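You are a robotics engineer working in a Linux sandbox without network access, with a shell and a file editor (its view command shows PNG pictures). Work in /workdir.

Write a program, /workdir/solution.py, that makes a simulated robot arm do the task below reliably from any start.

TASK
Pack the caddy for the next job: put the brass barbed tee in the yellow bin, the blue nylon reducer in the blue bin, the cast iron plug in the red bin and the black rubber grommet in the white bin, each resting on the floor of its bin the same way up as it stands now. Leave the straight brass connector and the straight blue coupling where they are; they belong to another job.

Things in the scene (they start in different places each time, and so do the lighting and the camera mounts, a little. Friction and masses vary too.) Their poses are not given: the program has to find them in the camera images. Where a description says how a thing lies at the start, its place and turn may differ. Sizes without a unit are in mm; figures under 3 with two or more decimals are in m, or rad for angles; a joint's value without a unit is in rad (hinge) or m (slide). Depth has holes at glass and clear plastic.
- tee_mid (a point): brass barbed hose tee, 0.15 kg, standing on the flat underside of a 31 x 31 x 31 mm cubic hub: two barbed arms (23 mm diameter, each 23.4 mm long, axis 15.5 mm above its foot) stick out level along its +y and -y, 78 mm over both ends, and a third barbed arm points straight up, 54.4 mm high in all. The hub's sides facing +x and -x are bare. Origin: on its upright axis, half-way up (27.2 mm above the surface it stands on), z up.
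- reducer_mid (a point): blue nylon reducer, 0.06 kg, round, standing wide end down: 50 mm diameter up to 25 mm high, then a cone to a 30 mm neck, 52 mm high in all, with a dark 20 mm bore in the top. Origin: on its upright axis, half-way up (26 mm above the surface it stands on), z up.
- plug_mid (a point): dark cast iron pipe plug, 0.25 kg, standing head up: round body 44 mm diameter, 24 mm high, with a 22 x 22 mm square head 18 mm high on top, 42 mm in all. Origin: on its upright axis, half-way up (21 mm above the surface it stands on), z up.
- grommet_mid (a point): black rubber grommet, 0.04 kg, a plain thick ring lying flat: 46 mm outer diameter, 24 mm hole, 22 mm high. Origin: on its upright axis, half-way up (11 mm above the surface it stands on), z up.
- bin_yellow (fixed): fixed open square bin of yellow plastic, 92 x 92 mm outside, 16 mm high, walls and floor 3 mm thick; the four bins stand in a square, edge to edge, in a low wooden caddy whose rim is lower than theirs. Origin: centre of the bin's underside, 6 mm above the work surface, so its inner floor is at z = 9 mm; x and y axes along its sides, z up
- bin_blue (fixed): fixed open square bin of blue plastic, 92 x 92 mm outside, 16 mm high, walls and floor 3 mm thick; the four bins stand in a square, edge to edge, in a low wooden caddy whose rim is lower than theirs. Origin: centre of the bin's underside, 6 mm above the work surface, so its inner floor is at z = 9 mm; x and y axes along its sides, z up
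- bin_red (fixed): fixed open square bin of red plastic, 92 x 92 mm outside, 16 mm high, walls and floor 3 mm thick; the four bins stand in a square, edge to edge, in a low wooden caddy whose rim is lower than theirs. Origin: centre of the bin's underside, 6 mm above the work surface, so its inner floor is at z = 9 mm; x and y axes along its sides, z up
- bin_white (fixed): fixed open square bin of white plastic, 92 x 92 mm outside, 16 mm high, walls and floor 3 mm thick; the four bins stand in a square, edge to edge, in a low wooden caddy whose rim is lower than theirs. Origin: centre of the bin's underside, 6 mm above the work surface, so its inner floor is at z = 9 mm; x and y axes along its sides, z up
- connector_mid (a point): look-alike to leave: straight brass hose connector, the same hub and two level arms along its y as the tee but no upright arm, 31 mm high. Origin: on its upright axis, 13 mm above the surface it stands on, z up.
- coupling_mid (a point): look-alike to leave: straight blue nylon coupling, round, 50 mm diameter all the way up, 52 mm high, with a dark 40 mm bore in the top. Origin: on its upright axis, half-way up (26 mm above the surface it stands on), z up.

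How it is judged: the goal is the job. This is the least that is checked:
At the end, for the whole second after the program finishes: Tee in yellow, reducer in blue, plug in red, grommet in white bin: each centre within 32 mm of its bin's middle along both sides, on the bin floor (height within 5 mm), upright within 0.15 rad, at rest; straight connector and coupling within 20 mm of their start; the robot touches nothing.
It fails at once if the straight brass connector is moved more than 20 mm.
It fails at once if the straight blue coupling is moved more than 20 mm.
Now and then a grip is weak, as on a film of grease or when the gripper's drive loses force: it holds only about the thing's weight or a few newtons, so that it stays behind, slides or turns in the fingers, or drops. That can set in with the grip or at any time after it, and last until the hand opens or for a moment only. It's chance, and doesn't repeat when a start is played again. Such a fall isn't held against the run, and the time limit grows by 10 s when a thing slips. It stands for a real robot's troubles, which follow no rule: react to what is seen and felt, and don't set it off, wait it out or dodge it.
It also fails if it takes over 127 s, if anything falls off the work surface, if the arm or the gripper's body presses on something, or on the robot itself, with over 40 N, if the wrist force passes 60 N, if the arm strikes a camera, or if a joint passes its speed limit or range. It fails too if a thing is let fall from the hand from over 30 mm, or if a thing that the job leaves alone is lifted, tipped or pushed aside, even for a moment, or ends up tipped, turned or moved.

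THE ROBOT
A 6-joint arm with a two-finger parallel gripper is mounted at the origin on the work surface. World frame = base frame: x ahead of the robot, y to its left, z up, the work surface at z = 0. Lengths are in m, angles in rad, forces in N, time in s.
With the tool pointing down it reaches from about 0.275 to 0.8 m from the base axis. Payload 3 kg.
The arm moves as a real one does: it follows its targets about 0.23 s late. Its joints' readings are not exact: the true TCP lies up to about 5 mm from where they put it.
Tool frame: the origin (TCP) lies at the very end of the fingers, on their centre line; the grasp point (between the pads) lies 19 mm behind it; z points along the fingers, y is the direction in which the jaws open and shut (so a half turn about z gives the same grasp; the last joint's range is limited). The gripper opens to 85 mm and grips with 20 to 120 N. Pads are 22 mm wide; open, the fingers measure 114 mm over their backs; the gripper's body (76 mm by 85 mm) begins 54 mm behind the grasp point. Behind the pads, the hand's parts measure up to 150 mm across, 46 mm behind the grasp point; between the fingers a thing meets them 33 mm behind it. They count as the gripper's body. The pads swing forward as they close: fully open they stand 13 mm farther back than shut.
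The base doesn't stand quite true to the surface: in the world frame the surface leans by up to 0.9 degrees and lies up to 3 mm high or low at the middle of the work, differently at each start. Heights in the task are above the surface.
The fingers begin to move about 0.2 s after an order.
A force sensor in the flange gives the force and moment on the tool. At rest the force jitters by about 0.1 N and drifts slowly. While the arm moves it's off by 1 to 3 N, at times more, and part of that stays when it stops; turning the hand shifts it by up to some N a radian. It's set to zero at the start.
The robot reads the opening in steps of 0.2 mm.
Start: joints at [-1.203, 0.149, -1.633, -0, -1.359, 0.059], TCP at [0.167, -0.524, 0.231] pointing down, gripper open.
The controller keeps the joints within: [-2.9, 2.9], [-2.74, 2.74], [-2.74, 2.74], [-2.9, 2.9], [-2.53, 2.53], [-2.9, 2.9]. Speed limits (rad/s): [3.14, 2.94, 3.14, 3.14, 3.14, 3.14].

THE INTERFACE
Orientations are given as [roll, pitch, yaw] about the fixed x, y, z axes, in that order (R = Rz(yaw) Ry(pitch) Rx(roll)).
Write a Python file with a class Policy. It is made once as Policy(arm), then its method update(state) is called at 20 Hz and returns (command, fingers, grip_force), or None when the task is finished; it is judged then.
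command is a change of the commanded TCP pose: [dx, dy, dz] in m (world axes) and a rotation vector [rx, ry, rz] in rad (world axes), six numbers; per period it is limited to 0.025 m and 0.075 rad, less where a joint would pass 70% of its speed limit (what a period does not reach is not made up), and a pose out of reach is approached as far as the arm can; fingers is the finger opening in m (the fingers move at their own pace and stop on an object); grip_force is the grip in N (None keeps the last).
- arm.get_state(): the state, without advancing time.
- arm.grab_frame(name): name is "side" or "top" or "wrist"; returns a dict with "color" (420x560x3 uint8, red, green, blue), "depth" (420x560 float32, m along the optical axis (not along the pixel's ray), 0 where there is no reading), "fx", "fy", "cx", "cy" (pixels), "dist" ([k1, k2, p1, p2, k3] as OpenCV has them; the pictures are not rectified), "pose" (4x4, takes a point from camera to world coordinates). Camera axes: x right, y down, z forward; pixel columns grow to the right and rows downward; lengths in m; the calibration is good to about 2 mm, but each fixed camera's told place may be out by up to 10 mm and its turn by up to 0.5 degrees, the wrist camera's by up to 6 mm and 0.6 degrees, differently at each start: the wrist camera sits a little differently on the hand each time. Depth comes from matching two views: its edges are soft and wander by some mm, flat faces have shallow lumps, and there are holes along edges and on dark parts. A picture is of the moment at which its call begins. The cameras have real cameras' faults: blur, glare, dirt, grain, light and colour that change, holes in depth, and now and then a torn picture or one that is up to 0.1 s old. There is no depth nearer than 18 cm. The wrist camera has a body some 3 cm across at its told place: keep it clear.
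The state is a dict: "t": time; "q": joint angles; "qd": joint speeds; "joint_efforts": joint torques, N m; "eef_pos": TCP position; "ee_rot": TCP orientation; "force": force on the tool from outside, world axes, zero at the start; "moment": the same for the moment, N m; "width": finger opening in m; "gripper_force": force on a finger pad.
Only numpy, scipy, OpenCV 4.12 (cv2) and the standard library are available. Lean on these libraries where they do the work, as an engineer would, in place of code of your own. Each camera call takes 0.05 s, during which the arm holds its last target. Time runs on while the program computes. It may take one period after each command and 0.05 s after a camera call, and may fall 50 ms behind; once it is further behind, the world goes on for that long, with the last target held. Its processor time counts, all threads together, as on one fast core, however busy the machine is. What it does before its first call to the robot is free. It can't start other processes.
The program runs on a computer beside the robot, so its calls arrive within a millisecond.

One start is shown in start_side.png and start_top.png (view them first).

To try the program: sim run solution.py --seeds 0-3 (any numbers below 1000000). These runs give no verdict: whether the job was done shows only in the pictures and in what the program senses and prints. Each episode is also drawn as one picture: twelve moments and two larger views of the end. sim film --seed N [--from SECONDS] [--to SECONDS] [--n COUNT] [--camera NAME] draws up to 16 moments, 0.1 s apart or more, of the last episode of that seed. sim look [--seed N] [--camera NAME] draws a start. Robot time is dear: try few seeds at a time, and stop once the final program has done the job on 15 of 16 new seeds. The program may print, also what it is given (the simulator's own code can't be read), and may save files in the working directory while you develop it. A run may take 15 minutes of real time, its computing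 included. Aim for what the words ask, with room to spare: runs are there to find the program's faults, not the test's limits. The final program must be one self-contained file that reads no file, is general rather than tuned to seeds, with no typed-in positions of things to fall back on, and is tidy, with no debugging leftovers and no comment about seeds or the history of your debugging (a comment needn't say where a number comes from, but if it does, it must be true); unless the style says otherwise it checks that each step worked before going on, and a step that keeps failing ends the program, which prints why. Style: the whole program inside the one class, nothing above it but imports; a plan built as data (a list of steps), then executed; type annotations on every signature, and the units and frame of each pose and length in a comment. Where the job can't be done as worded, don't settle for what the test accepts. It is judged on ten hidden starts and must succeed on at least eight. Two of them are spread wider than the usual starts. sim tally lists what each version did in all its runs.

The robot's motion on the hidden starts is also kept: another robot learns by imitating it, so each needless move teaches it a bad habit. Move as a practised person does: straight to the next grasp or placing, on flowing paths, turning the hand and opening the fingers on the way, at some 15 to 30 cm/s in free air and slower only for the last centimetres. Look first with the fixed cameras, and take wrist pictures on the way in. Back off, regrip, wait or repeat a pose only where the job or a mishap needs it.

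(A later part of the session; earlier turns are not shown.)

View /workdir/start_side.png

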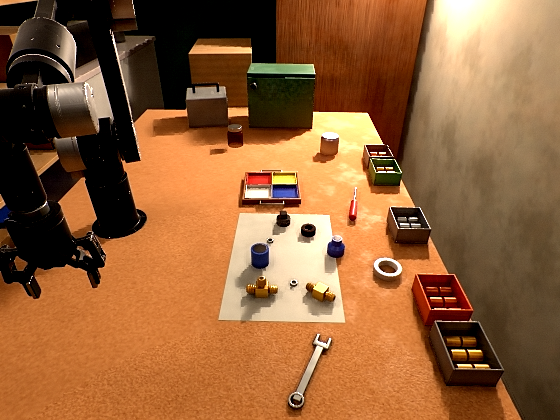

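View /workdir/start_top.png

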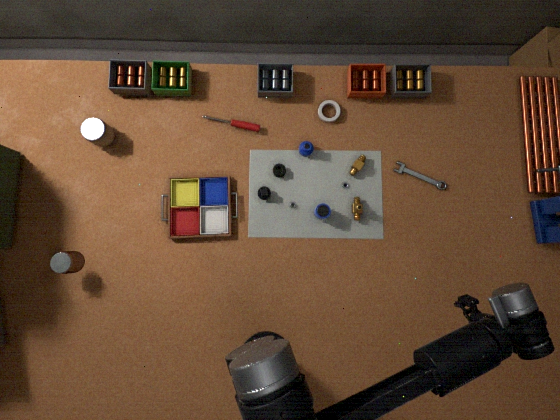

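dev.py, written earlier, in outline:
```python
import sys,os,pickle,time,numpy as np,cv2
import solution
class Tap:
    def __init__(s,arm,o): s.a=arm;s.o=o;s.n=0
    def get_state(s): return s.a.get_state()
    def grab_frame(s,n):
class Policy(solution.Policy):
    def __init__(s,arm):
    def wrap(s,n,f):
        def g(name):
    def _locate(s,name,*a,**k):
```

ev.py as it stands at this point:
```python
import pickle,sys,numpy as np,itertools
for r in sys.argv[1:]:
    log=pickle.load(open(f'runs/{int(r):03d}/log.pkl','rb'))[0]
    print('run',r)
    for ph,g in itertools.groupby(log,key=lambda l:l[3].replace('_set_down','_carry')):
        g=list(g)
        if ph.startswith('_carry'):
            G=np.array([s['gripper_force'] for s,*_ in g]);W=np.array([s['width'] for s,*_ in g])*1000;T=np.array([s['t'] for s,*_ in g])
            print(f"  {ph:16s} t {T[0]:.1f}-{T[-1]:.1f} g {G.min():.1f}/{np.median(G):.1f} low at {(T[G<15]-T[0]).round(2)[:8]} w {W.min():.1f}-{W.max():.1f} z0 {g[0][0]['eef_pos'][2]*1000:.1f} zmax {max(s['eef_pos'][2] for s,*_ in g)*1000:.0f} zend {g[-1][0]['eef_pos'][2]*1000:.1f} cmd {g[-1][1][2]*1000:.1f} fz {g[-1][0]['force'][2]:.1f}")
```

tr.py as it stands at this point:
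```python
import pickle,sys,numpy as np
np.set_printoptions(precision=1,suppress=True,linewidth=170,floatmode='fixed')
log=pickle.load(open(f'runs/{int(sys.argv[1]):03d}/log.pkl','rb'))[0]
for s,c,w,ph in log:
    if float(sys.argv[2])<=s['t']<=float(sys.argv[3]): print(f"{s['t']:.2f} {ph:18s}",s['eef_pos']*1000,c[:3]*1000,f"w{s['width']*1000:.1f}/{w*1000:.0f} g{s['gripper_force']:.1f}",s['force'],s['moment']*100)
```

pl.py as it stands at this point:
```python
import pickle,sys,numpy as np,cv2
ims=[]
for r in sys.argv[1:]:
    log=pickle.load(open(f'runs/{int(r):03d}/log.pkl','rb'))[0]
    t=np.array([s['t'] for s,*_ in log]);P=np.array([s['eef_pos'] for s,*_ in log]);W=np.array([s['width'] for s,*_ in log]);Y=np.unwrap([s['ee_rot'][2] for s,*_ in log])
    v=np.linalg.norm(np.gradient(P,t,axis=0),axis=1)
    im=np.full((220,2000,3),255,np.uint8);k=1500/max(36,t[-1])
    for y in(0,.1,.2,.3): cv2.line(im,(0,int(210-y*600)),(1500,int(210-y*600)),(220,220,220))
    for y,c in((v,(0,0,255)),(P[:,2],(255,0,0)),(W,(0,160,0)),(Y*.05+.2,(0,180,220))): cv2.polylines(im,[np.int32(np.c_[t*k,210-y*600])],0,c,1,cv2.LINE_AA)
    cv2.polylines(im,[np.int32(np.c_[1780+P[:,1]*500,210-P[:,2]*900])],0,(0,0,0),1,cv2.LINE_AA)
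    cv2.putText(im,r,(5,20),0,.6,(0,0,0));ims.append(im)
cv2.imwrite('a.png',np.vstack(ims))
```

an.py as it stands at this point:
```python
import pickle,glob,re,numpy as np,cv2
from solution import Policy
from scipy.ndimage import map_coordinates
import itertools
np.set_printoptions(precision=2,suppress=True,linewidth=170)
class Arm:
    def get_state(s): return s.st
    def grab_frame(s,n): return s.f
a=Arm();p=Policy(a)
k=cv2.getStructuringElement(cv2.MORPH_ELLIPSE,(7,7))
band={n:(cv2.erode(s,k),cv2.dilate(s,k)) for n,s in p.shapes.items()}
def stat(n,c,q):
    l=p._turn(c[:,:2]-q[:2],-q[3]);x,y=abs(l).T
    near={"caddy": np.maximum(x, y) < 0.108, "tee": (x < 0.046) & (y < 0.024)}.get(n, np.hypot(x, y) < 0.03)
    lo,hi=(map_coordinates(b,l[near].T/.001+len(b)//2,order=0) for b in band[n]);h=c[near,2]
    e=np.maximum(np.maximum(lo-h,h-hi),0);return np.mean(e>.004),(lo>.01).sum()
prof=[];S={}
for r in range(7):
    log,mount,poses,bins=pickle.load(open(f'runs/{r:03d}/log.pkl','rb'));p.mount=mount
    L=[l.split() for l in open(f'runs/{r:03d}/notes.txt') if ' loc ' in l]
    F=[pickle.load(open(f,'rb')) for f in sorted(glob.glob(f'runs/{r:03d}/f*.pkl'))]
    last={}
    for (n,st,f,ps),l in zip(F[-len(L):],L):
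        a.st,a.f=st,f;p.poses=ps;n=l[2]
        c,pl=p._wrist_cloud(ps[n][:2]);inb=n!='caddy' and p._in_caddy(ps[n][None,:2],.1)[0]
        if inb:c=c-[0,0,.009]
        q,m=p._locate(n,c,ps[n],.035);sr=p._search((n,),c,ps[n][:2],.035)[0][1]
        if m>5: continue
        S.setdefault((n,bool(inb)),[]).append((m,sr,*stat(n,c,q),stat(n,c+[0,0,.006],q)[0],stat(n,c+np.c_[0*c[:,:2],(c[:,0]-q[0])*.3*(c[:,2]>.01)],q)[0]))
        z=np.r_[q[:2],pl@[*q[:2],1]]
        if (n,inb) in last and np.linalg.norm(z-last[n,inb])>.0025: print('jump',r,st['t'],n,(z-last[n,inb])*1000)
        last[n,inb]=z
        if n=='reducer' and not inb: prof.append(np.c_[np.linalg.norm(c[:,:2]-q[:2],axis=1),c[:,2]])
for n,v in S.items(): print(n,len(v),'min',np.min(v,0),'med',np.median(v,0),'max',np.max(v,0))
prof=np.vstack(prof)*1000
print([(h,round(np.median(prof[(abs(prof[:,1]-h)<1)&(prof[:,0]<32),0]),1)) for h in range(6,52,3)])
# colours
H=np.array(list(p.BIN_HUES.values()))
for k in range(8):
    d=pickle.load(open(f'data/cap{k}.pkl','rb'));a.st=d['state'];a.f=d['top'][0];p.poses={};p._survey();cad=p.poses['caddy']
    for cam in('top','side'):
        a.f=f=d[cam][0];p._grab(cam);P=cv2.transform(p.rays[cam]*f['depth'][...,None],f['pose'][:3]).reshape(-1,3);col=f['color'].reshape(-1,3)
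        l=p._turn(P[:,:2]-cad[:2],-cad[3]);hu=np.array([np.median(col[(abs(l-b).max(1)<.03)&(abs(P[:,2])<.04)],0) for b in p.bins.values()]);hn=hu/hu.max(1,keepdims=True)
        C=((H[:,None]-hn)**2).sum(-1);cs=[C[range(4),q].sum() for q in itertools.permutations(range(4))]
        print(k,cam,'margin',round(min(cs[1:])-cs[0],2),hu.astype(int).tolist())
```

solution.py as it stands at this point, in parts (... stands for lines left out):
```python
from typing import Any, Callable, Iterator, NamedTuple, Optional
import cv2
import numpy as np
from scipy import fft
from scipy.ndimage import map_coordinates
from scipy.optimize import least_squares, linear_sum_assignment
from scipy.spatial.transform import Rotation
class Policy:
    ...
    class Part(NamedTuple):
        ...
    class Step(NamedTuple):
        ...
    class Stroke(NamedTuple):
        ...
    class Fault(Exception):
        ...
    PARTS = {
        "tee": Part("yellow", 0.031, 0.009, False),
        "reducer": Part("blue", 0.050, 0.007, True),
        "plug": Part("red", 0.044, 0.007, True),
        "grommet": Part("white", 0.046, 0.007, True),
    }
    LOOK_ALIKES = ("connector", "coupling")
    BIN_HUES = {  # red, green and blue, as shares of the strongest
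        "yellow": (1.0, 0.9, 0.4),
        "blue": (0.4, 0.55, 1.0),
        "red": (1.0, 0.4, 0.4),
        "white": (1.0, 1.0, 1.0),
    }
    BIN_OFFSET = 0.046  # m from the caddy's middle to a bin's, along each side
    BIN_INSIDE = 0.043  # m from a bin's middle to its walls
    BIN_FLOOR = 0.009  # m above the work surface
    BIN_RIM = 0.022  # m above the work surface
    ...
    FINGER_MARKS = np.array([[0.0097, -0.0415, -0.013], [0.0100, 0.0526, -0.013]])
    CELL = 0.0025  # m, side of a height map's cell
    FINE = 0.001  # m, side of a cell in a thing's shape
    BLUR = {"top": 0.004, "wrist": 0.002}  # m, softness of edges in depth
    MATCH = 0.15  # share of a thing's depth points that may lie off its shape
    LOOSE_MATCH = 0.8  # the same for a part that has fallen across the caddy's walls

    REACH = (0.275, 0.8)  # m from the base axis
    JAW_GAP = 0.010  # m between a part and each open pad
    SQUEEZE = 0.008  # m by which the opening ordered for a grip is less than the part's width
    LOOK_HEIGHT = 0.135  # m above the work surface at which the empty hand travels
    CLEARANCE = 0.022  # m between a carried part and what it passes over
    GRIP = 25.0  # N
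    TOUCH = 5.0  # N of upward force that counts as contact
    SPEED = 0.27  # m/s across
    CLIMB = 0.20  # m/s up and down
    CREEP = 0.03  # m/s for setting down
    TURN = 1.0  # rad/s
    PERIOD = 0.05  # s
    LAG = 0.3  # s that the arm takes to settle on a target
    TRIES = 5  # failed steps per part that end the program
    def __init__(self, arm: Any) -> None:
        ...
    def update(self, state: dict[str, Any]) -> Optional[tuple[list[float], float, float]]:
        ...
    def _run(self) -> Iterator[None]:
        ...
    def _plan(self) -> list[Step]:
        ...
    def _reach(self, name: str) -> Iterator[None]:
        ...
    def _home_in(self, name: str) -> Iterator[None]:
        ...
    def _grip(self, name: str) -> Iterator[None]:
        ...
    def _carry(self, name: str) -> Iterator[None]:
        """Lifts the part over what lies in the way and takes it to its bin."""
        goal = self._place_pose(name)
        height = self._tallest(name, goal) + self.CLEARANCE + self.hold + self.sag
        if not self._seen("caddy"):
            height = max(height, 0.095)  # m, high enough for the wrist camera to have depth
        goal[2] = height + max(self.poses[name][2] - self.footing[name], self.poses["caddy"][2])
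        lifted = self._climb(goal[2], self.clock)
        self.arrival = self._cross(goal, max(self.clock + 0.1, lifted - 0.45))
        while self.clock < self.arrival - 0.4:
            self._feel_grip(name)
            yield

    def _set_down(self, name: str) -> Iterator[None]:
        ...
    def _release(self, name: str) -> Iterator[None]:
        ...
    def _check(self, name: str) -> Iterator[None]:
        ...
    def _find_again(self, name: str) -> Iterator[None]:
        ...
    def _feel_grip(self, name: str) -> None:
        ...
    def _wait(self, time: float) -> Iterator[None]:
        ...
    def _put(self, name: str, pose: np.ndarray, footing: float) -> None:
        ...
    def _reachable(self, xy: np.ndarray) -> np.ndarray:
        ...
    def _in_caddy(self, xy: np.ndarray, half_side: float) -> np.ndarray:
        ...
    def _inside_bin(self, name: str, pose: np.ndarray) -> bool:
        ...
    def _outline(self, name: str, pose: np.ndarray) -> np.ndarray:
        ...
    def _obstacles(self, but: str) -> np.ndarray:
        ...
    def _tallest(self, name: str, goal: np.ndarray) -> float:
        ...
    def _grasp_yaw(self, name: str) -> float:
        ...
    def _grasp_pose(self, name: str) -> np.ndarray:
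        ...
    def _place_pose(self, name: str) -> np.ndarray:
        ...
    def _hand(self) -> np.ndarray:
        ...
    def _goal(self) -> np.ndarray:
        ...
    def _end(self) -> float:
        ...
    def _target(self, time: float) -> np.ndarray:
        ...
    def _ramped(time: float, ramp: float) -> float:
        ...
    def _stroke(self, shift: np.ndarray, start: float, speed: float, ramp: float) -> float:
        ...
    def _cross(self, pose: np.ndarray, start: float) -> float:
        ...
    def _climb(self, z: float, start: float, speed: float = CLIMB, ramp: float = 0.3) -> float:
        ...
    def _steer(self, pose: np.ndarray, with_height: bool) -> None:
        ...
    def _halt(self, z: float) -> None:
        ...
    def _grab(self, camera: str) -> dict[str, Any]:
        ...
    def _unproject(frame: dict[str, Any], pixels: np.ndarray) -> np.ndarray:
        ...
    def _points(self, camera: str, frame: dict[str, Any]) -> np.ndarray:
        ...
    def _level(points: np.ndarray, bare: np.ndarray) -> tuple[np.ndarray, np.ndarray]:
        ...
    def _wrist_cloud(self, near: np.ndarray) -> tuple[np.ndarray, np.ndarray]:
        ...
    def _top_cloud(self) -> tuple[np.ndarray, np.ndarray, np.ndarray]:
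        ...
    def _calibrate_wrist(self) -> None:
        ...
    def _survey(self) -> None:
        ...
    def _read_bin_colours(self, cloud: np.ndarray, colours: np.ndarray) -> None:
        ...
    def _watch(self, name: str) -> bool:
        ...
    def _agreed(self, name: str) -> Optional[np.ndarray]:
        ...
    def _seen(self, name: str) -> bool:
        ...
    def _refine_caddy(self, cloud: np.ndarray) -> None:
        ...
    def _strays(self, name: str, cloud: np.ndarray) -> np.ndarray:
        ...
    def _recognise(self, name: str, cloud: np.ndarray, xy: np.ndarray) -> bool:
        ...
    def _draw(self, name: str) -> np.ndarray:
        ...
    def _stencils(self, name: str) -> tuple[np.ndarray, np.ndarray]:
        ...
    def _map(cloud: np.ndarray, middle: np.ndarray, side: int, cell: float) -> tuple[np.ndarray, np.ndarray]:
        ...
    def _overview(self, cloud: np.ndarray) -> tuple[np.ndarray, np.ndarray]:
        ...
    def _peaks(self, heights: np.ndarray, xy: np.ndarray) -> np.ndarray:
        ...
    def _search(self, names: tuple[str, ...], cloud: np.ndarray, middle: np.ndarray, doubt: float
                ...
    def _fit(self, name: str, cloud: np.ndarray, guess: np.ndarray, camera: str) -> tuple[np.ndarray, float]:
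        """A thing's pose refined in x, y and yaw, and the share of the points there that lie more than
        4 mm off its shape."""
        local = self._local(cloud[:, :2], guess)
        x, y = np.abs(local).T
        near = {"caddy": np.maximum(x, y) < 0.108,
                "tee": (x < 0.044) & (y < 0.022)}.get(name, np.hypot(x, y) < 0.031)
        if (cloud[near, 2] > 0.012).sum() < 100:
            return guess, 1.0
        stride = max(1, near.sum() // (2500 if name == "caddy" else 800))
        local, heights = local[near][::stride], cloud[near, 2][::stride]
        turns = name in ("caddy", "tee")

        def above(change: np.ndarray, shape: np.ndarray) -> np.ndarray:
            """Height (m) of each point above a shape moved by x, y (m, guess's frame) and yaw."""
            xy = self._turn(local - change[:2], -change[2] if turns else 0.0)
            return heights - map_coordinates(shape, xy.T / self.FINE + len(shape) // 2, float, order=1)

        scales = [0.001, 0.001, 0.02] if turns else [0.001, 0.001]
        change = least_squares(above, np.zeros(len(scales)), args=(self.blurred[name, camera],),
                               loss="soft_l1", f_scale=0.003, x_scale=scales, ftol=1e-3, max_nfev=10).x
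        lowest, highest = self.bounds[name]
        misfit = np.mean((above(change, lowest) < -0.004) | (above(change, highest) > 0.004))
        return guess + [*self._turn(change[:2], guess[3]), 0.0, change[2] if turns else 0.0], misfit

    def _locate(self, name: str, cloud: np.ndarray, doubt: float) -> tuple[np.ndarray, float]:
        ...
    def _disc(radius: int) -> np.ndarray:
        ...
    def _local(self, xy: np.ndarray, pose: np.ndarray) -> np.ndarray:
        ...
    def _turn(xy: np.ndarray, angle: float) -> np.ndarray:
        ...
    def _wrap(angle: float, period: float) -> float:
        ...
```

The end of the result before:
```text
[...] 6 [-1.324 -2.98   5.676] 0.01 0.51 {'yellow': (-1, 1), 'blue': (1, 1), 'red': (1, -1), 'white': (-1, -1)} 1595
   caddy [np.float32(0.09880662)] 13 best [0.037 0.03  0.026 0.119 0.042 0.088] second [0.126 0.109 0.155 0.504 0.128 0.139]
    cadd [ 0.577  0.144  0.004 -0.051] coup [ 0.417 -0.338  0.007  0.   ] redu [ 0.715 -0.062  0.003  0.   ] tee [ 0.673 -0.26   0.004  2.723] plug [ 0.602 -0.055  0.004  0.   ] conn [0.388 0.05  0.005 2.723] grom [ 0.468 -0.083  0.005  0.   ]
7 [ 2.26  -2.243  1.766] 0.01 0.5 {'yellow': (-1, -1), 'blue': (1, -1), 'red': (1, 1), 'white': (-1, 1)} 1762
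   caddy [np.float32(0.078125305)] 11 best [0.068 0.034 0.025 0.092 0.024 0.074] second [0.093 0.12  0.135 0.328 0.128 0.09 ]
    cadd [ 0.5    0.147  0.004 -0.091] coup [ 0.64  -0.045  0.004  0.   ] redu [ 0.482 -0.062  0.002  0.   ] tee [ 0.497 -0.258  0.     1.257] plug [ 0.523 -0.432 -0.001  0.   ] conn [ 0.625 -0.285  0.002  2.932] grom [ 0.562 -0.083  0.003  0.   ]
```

```bash
cd /workdir; cat > e1.py <<'E'
exec(open('ed.py').read())
between('''        """A thing's pose refined''','''        local = self._local(cloud[:, :2], guess)''','''        """A thing's pose refined in x, y and yaw, and its misfit: the share of the points there that
        lie more than 4 mm off its shape, or half that share on its top face if that is more."""
''')
between("        lowest, highest = self.bounds","        return guess + [",'''        over_lowest, over_highest = (above(change, bound) for bound in self.bounds[name])
        off = (over_lowest < -0.004) | (over_highest > 0.004)
        top = heights - over_lowest > self.shapes[name].max() - 0.001
        misfit = max(off.mean(), 0.5 * off[top].sum() / max(top.sum(), 10))
''')
open('solution.py','w').write(s)
E
python3 e1.py; cat > an.py <<'E'
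import pickle,glob,re,numpy as np,cv2,sys,time
from solution import Policy
np.set_printoptions(precision=2,suppress=True,linewidth=170)
class Arm:
    def get_state(s): return s.st
    def grab_frame(s,n): return s.f
a=Arm();p=Policy(a);S={}
for r in range(7):
    log,mount,poses,bins=pickle.load(open(f'runs/{r:03d}/log.pkl','rb'));p.mount=mount
    L=[l.split() for l in open(f'runs/{r:03d}/notes.txt') if ' loc ' in l]
    F=[pickle.load(open(f,'rb')) for f in sorted(glob.glob(f'runs/{r:03d}/f*.pkl'))]
    for (n,st,f,ps),l in zip(F[-len(L):],L):
        a.st,a.f=st,f;p.poses=dict(ps);n=l[2]
        c,pl=p._wrist_cloud(ps[n][:2]);inb=n!='caddy' and p._in_caddy(ps[n][:2],.1)
        p.footing=dict.fromkeys(p.shapes,0.);p.footing[n]=.009*inb
        q,m=p._locate(n,c,.035);S.setdefault((n,bool(inb)),[]).append(m)
        if inb: p.bins=bins;p.poses['caddy']=poses['caddy'];S.setdefault('inside '+n,[]).append(1000*(.043-abs(p._local(p._outline(n,q)[:,:2],poses['caddy'])-bins[p.PARTS[n].bin]).max()))
        for t,o in(('tee','connector'),('reducer','coupling')):
            if np.linalg.norm(ps[o][:2]-st['eef_pos'][:2])<.12:
                p.poses[t]=ps[o];p.footing[t]=0;S.setdefault(o+' as '+t,[]).append(p._locate(t,p._wrist_cloud(ps[o][:2])[0],.02)[1])
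for n,v in S.items(): print(n,len(v),np.percentile(v,[0,10,50,75,90,100]))
E
OPENBLAS_NUM_THREADS=1 python3 an.py
cat > drop.py <<'E'
import sys,numpy as np
sys.path.insert(0,'/workdir')
import dev
class Policy(dev.Policy):
    """Test rig for the recovery: lets go of parts once, somewhere along the carry."""
    done=None;left=0
    def update(s,st):
        r=super().update(st)
        if r is None: return r
        if s.done is None: s.done=set();s.rng=np.random.default_rng(int(abs(s.mount[0,3])*1e7));s.at={n:s.rng.choice([.25,.16,.1,.07,.045,.02,.003]) for n in s.PARTS}
        ph,n=(s.phase.split()+['',''])[:2]
        if ph in('_carry','_set_down') and n not in s.done and np.linalg.norm(s._target(s.clock-.05)[:2]-s._goal()[:2])<s.at[n] and s.clock>s.strokes[-1].start-1 and s._hand()[2]>.03:
            s.done.add(n);s.left=2;s.w=st['width']+.004;s.notes.append(f"{st['t']:.2f} LET GO {n} {s.at[n]}");print('let go',n,s.at[n],round(st['t'],2))
        if s.left: s.left-=1;return r[0],s.w,r[2]
        return r
E
time sim run dev.py --seeds 7-9
```

```text
('reducer', False) 42 [0.   0.   0.01 0.01 0.01 0.02]
coupling as reducer 29 [0.17 0.35 1.   1.   1.   1.  ]
('caddy', False) 25 [0.   0.01 0.02 1.   1.   1.  ]
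('reducer', True) 7 [0. 0. 0. 0. 0. 0.]
inside reducer 7 [15.22 15.57 16.18 17.79 18.49 18.55]
('grommet', False) 85 [0.   0.   0.01 0.01 0.01 0.02]
('grommet', True) 7 [0. 0. 0. 0. 0. 0.]
inside grommet 7 [18.28 18.7  19.25 20.73 21.25 21.36]
('plug', False) 49 [0.   0.   0.01 0.01 0.01 0.02]
('plug', True) 7 [0.   0.   0.   0.   0.   0.01]
inside plug 7 [18.93 19.29 19.8  20.53 20.87 21.21]
('tee', False) 44 [0.   0.   0.   0.01 0.01 0.02]
('tee', True) 7 [0. 0. 0. 0. 0. 0.]
inside tee 7 [ 9.2   9.23  9.86 10.11 10.16 10.23]
connector as tee 24 [0.01 0.03 0.5  0.5  1.   1.  ]
seed 7: ran (32.56 s, 0.31 s of it while the program computed)
  peaks (forces smoothed over 0.04 s; joint_speed as a share of its limit): {'wrist_N': 21.68, 'joint_speed': 0.34}
  printed:
    24.1 s, tee: it slipped from the fingers
    done: all four parts were seen standing in their bins
    /workdir/runs/009
seed 8: ran (29.83 s, 0.18 s of it while the program computed)
  peaks (forces smoothed over 0.04 s; joint_speed as a share of its limit): {'wrist_N': 17.14, 'joint_speed': 0.3}
  printed:
    done: all four parts were seen standing in their bins
    /workdir/runs/008
seed 9: ran (29.39 s, 0.19 s of it while the program computed)
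  peaks (forces smoothed over 0.04 s; joint_speed as a share of its limit): {'wrist_N': 15.96, 'joint_speed': 0.43}
  printed:
    done: all four parts were seen standing in their bins
    /workdir/runs/007
seed 7 drawn, picture: /workdir/pics/film_20_7.png
seed 8 drawn, picture: /workdir/pics/film_20_8.png
seed 9 drawn, picture: /workdir/pics/film_20_9.png
3 run

real	2m52.319s
user	0m0.082s
sys	0m0.016s
```

```bash
cd /workdir; cat > e1.py <<'E'
exec(open('ed.py').read())
between('''        """A thing's pose refined''','''        local = self._local(cloud[:, :2], guess)''','''        """A thing's pose refined in x, y and yaw, and its misfit: the share of the points there that
        lie more than 4 mm off its shape, or half that share on a fitting's top face if that is more."""
''')
between("        top = heights - over_lowest","        return guess + [",'''        misfit = off.mean()
        if name != "caddy":
            top = heights - over_lowest > self.shapes[name].max() - 0.001
            misfit = max(misfit, 0.5 * (off[top].mean() if top.sum() >= 10 else 1.0))
''')
open('solution.py','w').write(s)
E
python3 e1.py; OPENBLAS_NUM_THREADS=1 python3 an.py | grep -v inside; python3 ev.py 7 8 9; tail -32 runs/009/notes.txt; python3 tr.py 9 23.4 26;  python3 pl.py 7 8 9
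```

View /workdir/a.png

```text
('reducer', False) 42 [0.   0.   0.01 0.01 0.01 0.02]
coupling as reducer 29 [0.31 0.5  1.   1.   1.   1.  ]
('caddy', False) 25 [0.   0.01 0.01 1.   1.   1.  ]
('reducer', True) 7 [0. 0. 0. 0. 0. 0.]
('grommet', False) 85 [0.   0.   0.01 0.01 0.01 0.02]
('grommet', True) 7 [0. 0. 0. 0. 0. 0.]
('plug', False) 49 [0.   0.   0.01 0.01 0.01 0.02]
('plug', True) 7 [0.   0.   0.   0.   0.   0.01]
('tee', False) 44 [0.   0.   0.   0.01 0.01 0.02]
('tee', True) 7 [0. 0. 0. 0. 0. 0.]
connector as tee 24 [0.5 0.5 0.5 0.5 1.  1. ]
run 7
  _carry reducer   t 4.3-7.9 g 25.1/26.0 low at [] w 48.5-48.8 z0 10.8 zmax 103 zend 18.5 cmd 16.0 fz -1.5
  _carry grommet   t 11.9-14.6 g 23.5/25.6 low at [] w 44.1-44.1 z0 9.3 zmax 75 zend 18.6 cmd 16.5 fz -0.5
  _carry plug      t 17.8-19.8 g 25.5/25.8 low at [] w 42.8-43.0 z0 8.7 zmax 59 zend 18.6 cmd 15.6 fz -2.6
  _carry tee       t 23.6-26.7 g 20.7/20.8 low at [] w 30.5-30.5 z0 12.3 zmax 90 zend 20.2 cmd 17.0 fz -1.7
run 8
  _carry grommet   t 3.5-7.3 g 18.2/25.6 low at [] w 44.5-45.6 z0 10.9 zmax 99 zend 20.0 cmd 17.7 fz -0.8
  _carry plug      t 11.6-14.9 g 25.8/25.8 low at [] w 42.8-42.8 z0 10.4 zmax 90 zend 20.2 cmd 17.3 fz -3.6
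  _carry reducer   t 18.6-20.8 g 25.0/26.0 low at [] w 48.8-48.8 z0 10.2 zmax 65 zend 20.0 cmd 17.7 fz 0.1
  _carry tee       t 24.4-27.1 g 23.5/25.3 low at [] w 30.5-30.5 z0 12.5 zmax 89 zend 22.1 cmd 19.1 fz -1.1
run 9
  _carry plug      t 4.0-8.1 g 25.4/25.8 low at [] w 42.8-43.0 z0 6.9 zmax 106 zend 24.9 cmd 22.5 fz -2.4
  _carry reducer   t 11.6-13.5 g 23.7/26.0 low at [] w 48.8-49.0 z0 10.5 zmax 62 zend 23.8 cmd 21.3 fz -0.2
  _carry grommet   t 16.7-19.3 g 22.7/25.5 low at [] w 44.3-44.5 z0 11.2 zmax 98 zend 24.0 cmd 21.5 fz -0.5
  _carry tee       t 23.5-24.0 g 0.0/23.8 low at [0.3  0.35 0.4  0.45 0.5 ] w 30.5-31.0 z0 10.5 zmax 33 zend 32.9 cmd 59.3 fz -0.6
  _carry tee       t 27.2-29.9 g 23.8/25.5 low at [] w 30.5-30.5 z0 10.4 zmax 59 zend 24.1 cmd 22.2 fz -1.6
19.81 _check grommet hand [ 0.4606  0.199   0.0248 -0.8791] w 0.0619
   20.31 loc grommet [ 0.4614  0.2004  0.0138 -0.    ] 0.00 hand [ 0.4594  0.183   0.1096 -0.9139]
20.36 _home_in tee hand [ 0.4604  0.1751  0.1171 -0.9314] w 0.0619
   21.41 loc tee [ 0.497  -0.2583 -0.0004  1.2566] 1.00 hand [ 0.485  -0.0839  0.1395 -1.5034]
   21.56 loc tee [ 0.5031 -0.2545 -0.0004  1.1132] 0.00 hand [ 0.4879 -0.1191  0.139  -1.5808]
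   21.71 loc tee [ 0.5028 -0.2546 -0.0004  1.1352] 0.00 hand [ 0.4899 -0.1486  0.1388 -1.6457]
   21.86 loc tee [ 0.5024 -0.2546 -0.0012  1.146 ] 0.00 hand [ 0.4921 -0.1762  0.1386 -1.7074]
   22.01 loc tee [ 0.502  -0.2539 -0.0011  1.1384] 0.00 hand [ 0.4949 -0.2025  0.1382 -1.7807]
   22.16 loc tee [ 0.5014 -0.2538 -0.0008  1.1469] 0.00 hand [ 0.4982 -0.2248  0.1356 -1.8727]
   22.31 loc tee [ 0.501  -0.254  -0.0005  1.1519] 0.00 hand [ 0.4991 -0.239   0.1276 -1.9467]
   22.46 loc tee [ 0.5007 -0.2537 -0.0003  1.1567] 0.00 hand [ 0.5018 -0.2486  0.1118 -1.9823]
   22.61 loc tee [ 0.5004 -0.2543 -0.0002  1.1562] 0.00 hand [ 0.5054 -0.254   0.0956 -1.9933]
22.71 _grip tee hand [ 0.5046 -0.2546  0.0816 -1.9949] w 0.0511
23.51 _carry tee hand [ 0.5011 -0.2544  0.0105 -1.987 ] w 0.0305
24.06 _find_again tee hand [ 0.4973 -0.2446  0.0406 -1.952 ] w 0.0240
   25.21 loc tee [ 0.4953 -0.2513  0.0003 -1.9557] 0.01 hand [ 0.4954 -0.2211  0.1353 -1.824 ]
25.21 _reach tee hand [ 0.4954 -0.2211  0.1353 -1.824 ] w 0.0511
25.21 _home_in tee hand [ 0.4954 -0.2211  0.1353 -1.824 ] w 0.0511
   25.26 loc tee [ 0.4952 -0.251   0.0003 -1.9466] 0.00 hand [ 0.4953 -0.2217  0.1357 -1.8244]
   25.41 loc tee [ 0.4951 -0.2513  0.0003 -1.9428] 0.00 hand [ 0.4955 -0.2226  0.1365 -1.8251]
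   25.56 loc tee [ 0.495  -0.2513 -0.0003 -1.946 ] 0.00 hand [ 0.4957 -0.2237  0.1372 -1.8267]
   25.71 loc tee [ 0.495  -0.2511 -0.0003 -1.9517] 0.00 hand [ 0.4962 -0.2273  0.1387 -1.8409]
   25.86 loc tee [ 0.4949 -0.2513 -0.0003 -1.957 ] 0.00 hand [ 0.4951 -0.2335  0.1358 -1.8672]
   26.01 loc tee [ 0.4948 -0.2511 -0.0003 -1.9546] 0.00 hand [ 0.4942 -0.2409  0.1267 -1.8999]
   26.16 loc tee [ 0.4946 -0.2512 -0.0003 -1.9481] 0.00 hand [ 0.4971 -0.2483  0.1131 -1.928 ]
   26.31 loc tee [ 0.4944 -0.2515 -0.0002 -1.9458] 0.00 hand [ 0.4979 -0.2516  0.0949 -1.944 ]
26.41 _grip tee hand [ 0.4965 -0.2516  0.0803 -1.9491] w 0.0511
27.21 _carry tee hand [ 0.495  -0.2516  0.0104 -1.9501] w 0.0305
28.76 _set_down tee hand [ 0.464   0.0043  0.0594 -1.1903] w 0.0305
29.91 _release tee hand [ 0.4528  0.1094  0.0236 -0.8819] w 0.0305
30.16 _check tee hand [ 0.4531  0.1095  0.0234 -0.8818] w 0.0365
   30.86 loc tee [ 0.4525  0.1093  0.0127 -0.8666] 0.00 hand [ 0.4503  0.1086  0.1101 -0.8818]
23.41 _grip tee          [ 501.1 -254.3   10.9] [ 500.7 -254.0    9.0] w45.2/23 g0.0 [-0.3 -1.6 -0.5] [-3.4  0.3 -1.3]
23.46 _grip tee          [ 501.1 -254.3   10.6] [ 500.7 -254.0    9.0] w37.7/23 g0.0 [-0.7 -1.5 -0.4] [-2.5  1.0 -1.8]
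23.51 _carry tee         [ 501.1 -254.4   10.5] [ 500.7 -254.0    9.2] w30.5/23 g23.8 [ 1.4 -1.8 15.7] [ 9.7 15.9  0.6]
23.56 _carry tee         [ 501.2 -254.4   10.5] [ 500.7 -254.0   10.7] w30.5/23 g27.4 [ 0.3 -1.9  8.8] [ -9.4 -20.7  -1.3]
23.61 _carry tee         [ 501.2 -254.4   10.5] [ 500.7 -253.9   14.4] w30.5/23 g27.4 [ 0.5 -1.9  8.0] [ -9.6 -19.7   0.5]
23.66 _carry tee         [ 501.2 -254.4   10.5] [ 500.6 -253.2   20.7] w30.5/23 g27.4 [ 0.2 -1.9  8.2] [ -8.9 -19.1  -1.8]
23.71 _carry tee         [ 501.2 -254.4   10.5] [ 500.3 -251.2   29.2] w30.5/23 g26.6 [ 1.3 -2.0  2.6] [-10.1 -16.6   0.5]
23.76 _carry tee         [ 501.1 -254.3   10.4] [ 499.9 -247.6   38.7] w30.5/23 g26.4 [ 0.5 -1.5  0.8] [-7.6 -9.8 -0.6]
23.81 _carry tee         [ 501.0 -254.3   10.5] [ 499.1 -242.0   47.3] w31.0/23 g5.0 [ 0.8 -1.7 -2.0] [-6.4 -8.0  0.7]
23.86 _carry tee         [ 500.1 -253.9   12.6] [ 498.1 -234.4   53.7] w31.0/23 g3.6 [ 0.7 -1.7 -2.7] [-8.1 -8.9 -0.4]
23.91 _carry tee         [ 498.7 -253.3   17.6] [ 496.8 -224.7   57.5] w31.0/23 g3.1 [ 0.4 -2.1 -1.9] [-7.8 -9.7  0.6]
23.96 _carry tee         [ 497.6 -252.3   24.8] [ 495.3 -213.4   59.0] w31.0/23 g2.5 [-0.0 -2.3 -1.2] [-10.3  -5.0  -0.5]
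24.01 _carry tee         [ 497.3 -249.5   32.9] [ 493.7 -200.8   59.3] w30.7/23 g0.0 [ 0.1 -2.9 -0.6] [-10.3  -1.6  -1.0]
24.06 _find_again tee    [ 497.3 -244.6   40.6] [ 493.7 -200.8   59.3] w24.0/51 g0.0 [ 0.4 -2.3  0.4] [-7.8 -0.1 -1.1]
24.11 _find_again tee    [ 497.2 -238.0   46.8] [ 493.7 -200.8   59.3] w23.1/51 g0.2 [ 0.9 -2.3  0.7] [-8.7 -6.8 -1.2]
24.16 _find_again tee    [ 496.5 -229.9   51.3] [ 493.7 -200.8   59.5] w22.9/51 g0.0 [ 1.1 -1.5  1.3] [-4.4 -1.6  1.4]
24.21 _find_again tee    [ 495.5 -222.1   54.3] [ 493.7 -200.8   61.0] w22.9/51 g0.0 [ 0.1 -1.3  0.7] [2.2 1.1 0.2]
24.26 _find_again tee    [ 494.7 -215.6   56.3] [ 493.7 -200.8   64.7] w22.9/51 g0.0 [ 0.7 -0.8  0.9] [ 1.0  0.2 -1.5]
24.31 _find_again tee    [ 494.3 -210.8   57.7] [ 493.7 -200.8   71.0] w28.8/51 g0.0 [ 0.6 -1.4  1.2] [0.4 1.2 0.0]
24.36 _find_again tee    [ 494.1 -207.5   58.8] [ 493.7 -200.8   79.5] w36.3/51 g0.0 [ 0.4 -1.8  0.4] [ 0.1 -0.8 -1.1]
24.41 _find_again tee    [ 493.9 -205.3   60.2] [ 493.7 -201.0   89.3] w43.7/51 g0.0 [ 0.6 -1.5 -1.1] [-1.7 -2.3 -0.3]
24.46 _find_again tee    [ 493.7 -203.7   62.6] [ 493.8 -202.1   99.3] w50.2/51 g0.0 [ 0.2 -2.4 -0.4] [-3.6 -2.5 -0.8]
24.51 _find_again tee    [ 492.7 -202.5   65.9] [ 494.0 -204.2  109.3] w50.9/51 g0.0 [ 0.4 -1.6 -0.5] [-4.4 -2.7 -0.5]
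24.56 _find_again tee    [ 491.1 -201.4   70.3] [ 494.2 -206.9  118.7] w51.1/51 g0.0 [ 0.0 -0.9  0.0] [-0.8 -2.4 -0.7]
24.61 _find_again tee    [ 489.5 -200.8   76.1] [ 494.5 -210.2  126.5] w51.1/51 g0.0 [-0.5 -1.3 -1.2] [-0.1  3.2 -0.9]
24.66 _find_again tee    [ 489.5 -200.8   84.0] [ 494.8 -213.6  131.8] w51.1/51 g0.0 [ 0.1 -1.7 -0.2] [-2.0  0.2 -0.4]
24.71 _find_again tee    [ 490.6 -201.2   93.0] [ 495.0 -216.8  134.7] w51.1/51 g0.0 [-0.6 -2.3  0.0] [-3.2  1.0 -0.6]
24.76 _find_again tee    [ 491.9 -201.6  102.0] [ 495.3 -219.5  135.6] w51.1/51 g0.0 [ 0.3 -0.8  0.6] [-1.7 -2.0  0.8]
24.81 _find_again tee    [ 493.1 -202.7  110.3] [ 495.4 -221.5  135.6] w51.1/51 g0.0 [-0.1 -0.4  0.1] [ 1.4  0.3 -0.8]
24.86 _find_again tee    [ 494.0 -204.9  117.5] [ 495.5 -222.5  135.6] w51.1/51 g0.0 [ 0.5 -0.3  1.0] [ 0.6 -2.7  0.2]
24.91 _find_again tee    [ 494.8 -207.9  123.3] [ 495.5 -222.7  135.6] w51.1/51 g0.0 [ 0.6 -1.2  0.9] [-1.4 -2.1 -0.1]
24.96 _find_again tee    [ 495.4 -211.2  127.5] [ 495.5 -222.7  135.6] w51.1/51 g0.0 [ 0.6 -1.3  1.0] [-3.4 -2.4  0.1]
25.01 _find_again tee    [ 495.6 -214.3  130.4] [ 495.5 -222.7  135.6] w51.1/51 g0.0 [ 0.1 -1.3 -0.3] [-3.5 -0.8 -0.7]
25.06 _find_again tee    [ 495.7 -216.9  132.4] [ 495.5 -222.7  135.6] w51.1/51 g0.0 [-0.7 -1.4  0.2] [-6.1  0.8 -0.2]
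25.11 _find_again tee    [ 495.5 -218.8  133.7] [ 495.5 -222.7  135.6] w51.1/51 g0.0 [ 0.3 -1.6  0.2] [-2.4 -1.1  0.1]
25.16 _home_in tee       [ 495.4 -220.1  134.7] [ 495.5 -222.8  135.6] w51.1/51 g0.0 [ 0.1 -1.0 -0.2] [-2.2 -0.8  0.5]
25.31 _home_in tee       [ 495.4 -222.1  136.1] [ 495.5 -223.4  135.6] w51.1/51 g0.0 [ 0.2 -0.9  0.6] [-1.8 -0.4  0.2]
25.36 _home_in tee       [ 495.4 -222.4  136.3] [ 495.5 -225.0  135.6] w51.1/51 g0.0 [ 0.7 -0.8  0.6] [-2.0 -1.4  0.1]
25.46 _home_in tee       [ 495.6 -222.9  136.7] [ 495.4 -227.7  135.6] w51.1/51 g0.0 [ 0.2 -1.1  0.3] [-3.5 -0.9 -0.9]
25.51 _home_in tee       [ 495.6 -223.2  136.9] [ 495.3 -231.4  135.3] w51.1/51 g0.0 [ 0.1 -0.9  0.9] [-2.4 -0.4 -1.6]
25.61 _home_in tee       [ 495.9 -224.6  137.8] [ 495.3 -235.5  133.8] w51.1/51 g0.0 [ 0.5 -1.9  0.4] [-3.7 -1.4 -0.4]
25.66 _home_in tee       [ 496.1 -225.8  138.4] [ 495.2 -239.9  130.0] w51.1/51 g0.0 [ 0.3 -1.8  0.2] [-2.3 -0.4  0.1]
25.76 _home_in tee       [ 496.1 -229.3  138.3] [ 495.1 -243.9  123.7] w51.1/51 g0.0 [-0.1 -1.4  0.3] [-2.1  1.0 -1.2]
25.81 _home_in tee       [ 495.8 -231.3  137.3] [ 495.1 -247.3  115.2] w51.1/51 g0.0 [ 0.2 -0.8  0.0] [-1.4 -3.2  0.9]
25.91 _home_in tee       [ 494.1 -235.7  133.4] [ 495.0 -249.7  105.4] w51.1/51 g0.0 [-0.1 -1.0  0.3] [-1.9  0.6 -0.5]
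25.96 _home_in tee       [ 493.7 -238.1  130.4] [ 495.0 -250.8   95.4] w51.1/51 g0.0 [-0.3 -1.5  0.7] [-3.3  0.8  0.6]
```

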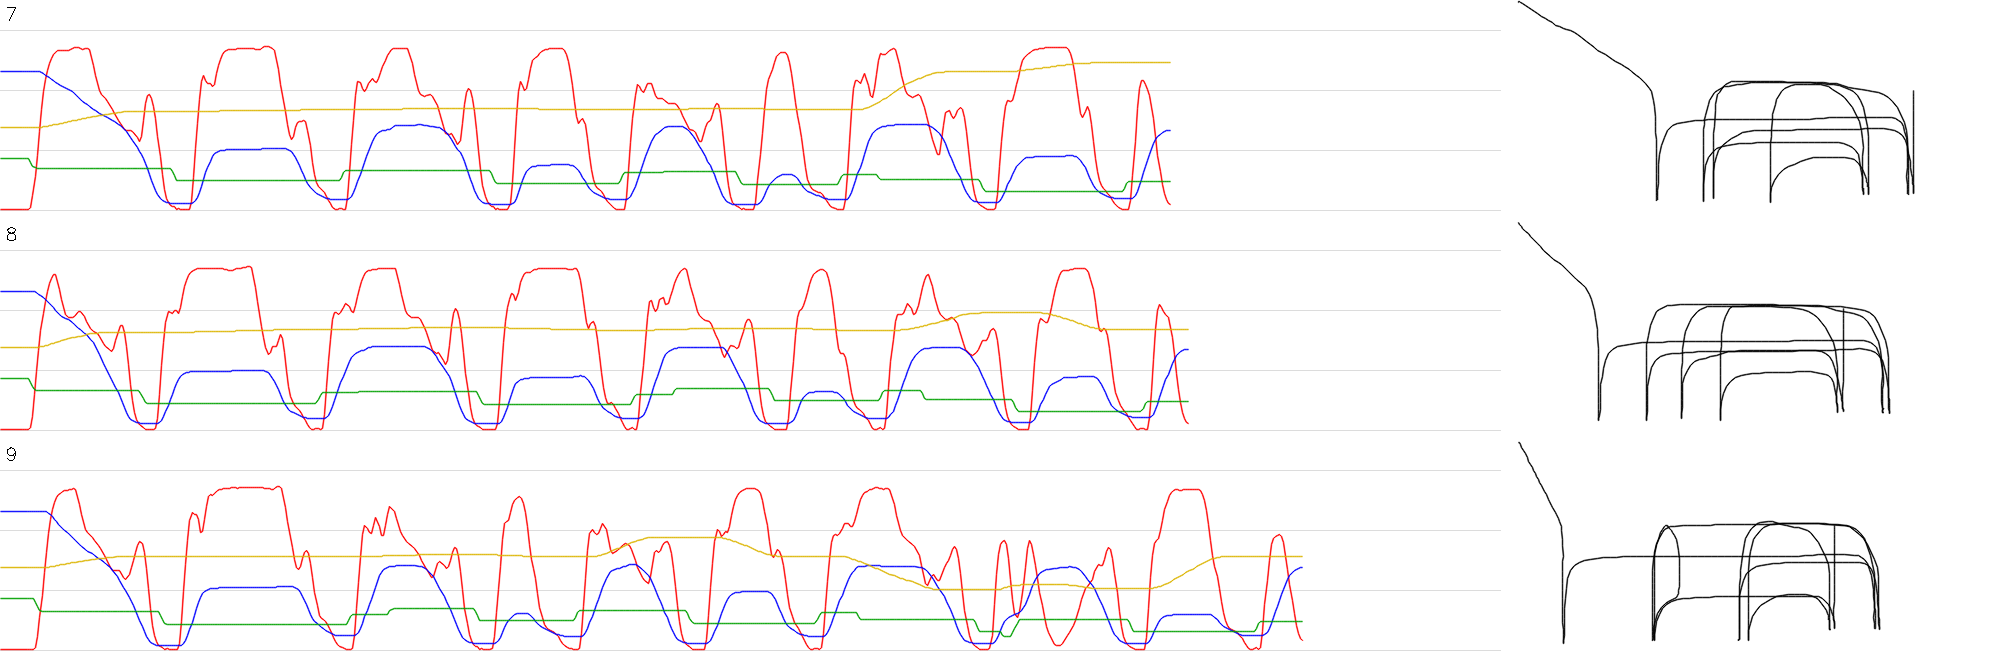

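```bash
cd /workdir; cat > e1.py <<'E'
exec(open('ed.py').read())
rep("SQUEEZE = 0.008","SQUEEZE = 0.007")
between('''        """Lifts the part over''','''        while self.clock < self.arrival - 0.4:''','''        """Lifts the part over what lies in the way and takes it to its bin. The hand goes sideways
        only once its fingertips are above the part's top, lest they topple one that stays behind."""
        goal = self._place_pose(name)
        top = self.poses[name][2] + self.shapes[name].max()
        height = self._tallest(name, goal) + self.CLEARANCE + self.hold + self.sag
        if not self._seen("caddy"):
            height = max(height, 0.095)  # m, high enough for the wrist camera to have depth
        surface = max(self.poses[name][2] - self.footing[name], self.poses["caddy"][2])
        goal[2] = max(surface + height, top + 0.02)
        lifted = self._climb(goal[2], self.clock)
        while self.clock < lifted - 0.45 or self._target(self.clock + 0.15)[2] < top:
            self._feel_grip(name)
            yield
        self.arrival = self._cross(goal, self.clock)
''')
open('solution.py','w').write(s)
E
python3 e1.py; time sim run drop.py --seeds 10-13
```

```text
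seed 10: ran (29.67 s, 0.17 s of it while the program computed)
  peaks (forces smoothed over 0.04 s; joint_speed as a share of its limit): {'wrist_N': 26.55, 'joint_speed': 0.19}
  printed:
    let go plug 0.02 6.62
    7.1 s, plug: it slipped from the fingers
    let go reducer 0.07 13.62
    14.0 s, reducer: it slipped from the fingers
    16.9 s, reducer: the fingers closed to 57 mm
    20.3 s, reducer: the fingers closed to 57 mm
    24.2 s, reducer: the fingers closed to 57 mm
    28.4 s, reducer: the fingers closed to 57 mm
    stopped: the reducer failed 5 times, last because the fingers closed to 57 mm
    /workdir/runs/010
seed 11: ran (31.57 s, 0.47 s of it while the program computed)
  peaks (forces smoothed over 0.04 s; joint_speed as a share of its limit): {'wrist_N': 20.66, 'joint_speed': 0.26}
  printed:
    let go grommet 0.16 5.77
    6.2 s, grommet: it slipped from the fingers
    let go reducer 0.16 15.52
    15.9 s, reducer: it slipped from the fingers
    18.8 s, reducer: the fingers closed to 57 mm
    22.2 s, reducer: the fingers closed to 57 mm
    26.1 s, reducer: the fingers closed to 57 mm
    30.3 s, reducer: the fingers closed to 57 mm
    stopped: the reducer failed 5 times, last because the fingers closed to 57 mm
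    /workdir/runs/011
seed 12: stopped at 38.56 s: the force at the wrist passed 60 N (38.56 s, 0.19 s of it while the program computed)
  peaks (forces smoothed over 0.04 s; joint_speed as a share of its limit): {'wrist_N': 63.02, 'joint_speed': 0.42}
  printed:
    let go plug 0.003 7.74
    8.1 s, plug: it slipped from the fingers
    let go reducer 0.16 14.69
    15.1 s, reducer: it slipped from the fingers
    let go grommet 0.25 26.74
    27.1 s, grommet: it slipped from the fingers
    let go tee 0.02 38.19
seed 13: ran (30.6 s, 0.2 s of it while the program computed)
  peaks (forces smoothed over 0.04 s; joint_speed as a share of its limit): {'wrist_N': 41.84, 'joint_speed': 0.18}
  printed:
    let go reducer 0.07 6.55
    7.0 s, reducer: it slipped from the fingers
    10.6 s, reducer: it slipped from the fingers
    16.4 s, reducer: it is not standing in its bin
    22.6 s, reducer: it is not standing in its bin
    29.3 s, reducer: it is not standing in its bin
    stopped: the reducer failed 5 times, last because it is not standing in its bin
    /workdir/runs/012
seed 10 drawn, picture: /workdir/pics/film_24_10.png
seed 11 drawn, picture: /workdir/pics/film_24_11.png
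seed 12 drawn, picture: /workdir/pics/film_24_12.png
seed 13 drawn, picture: /workdir/pics/film_24_13.png
4 run

real	3m29.714s
user	0m0.060s
sys	0m0.029s
```

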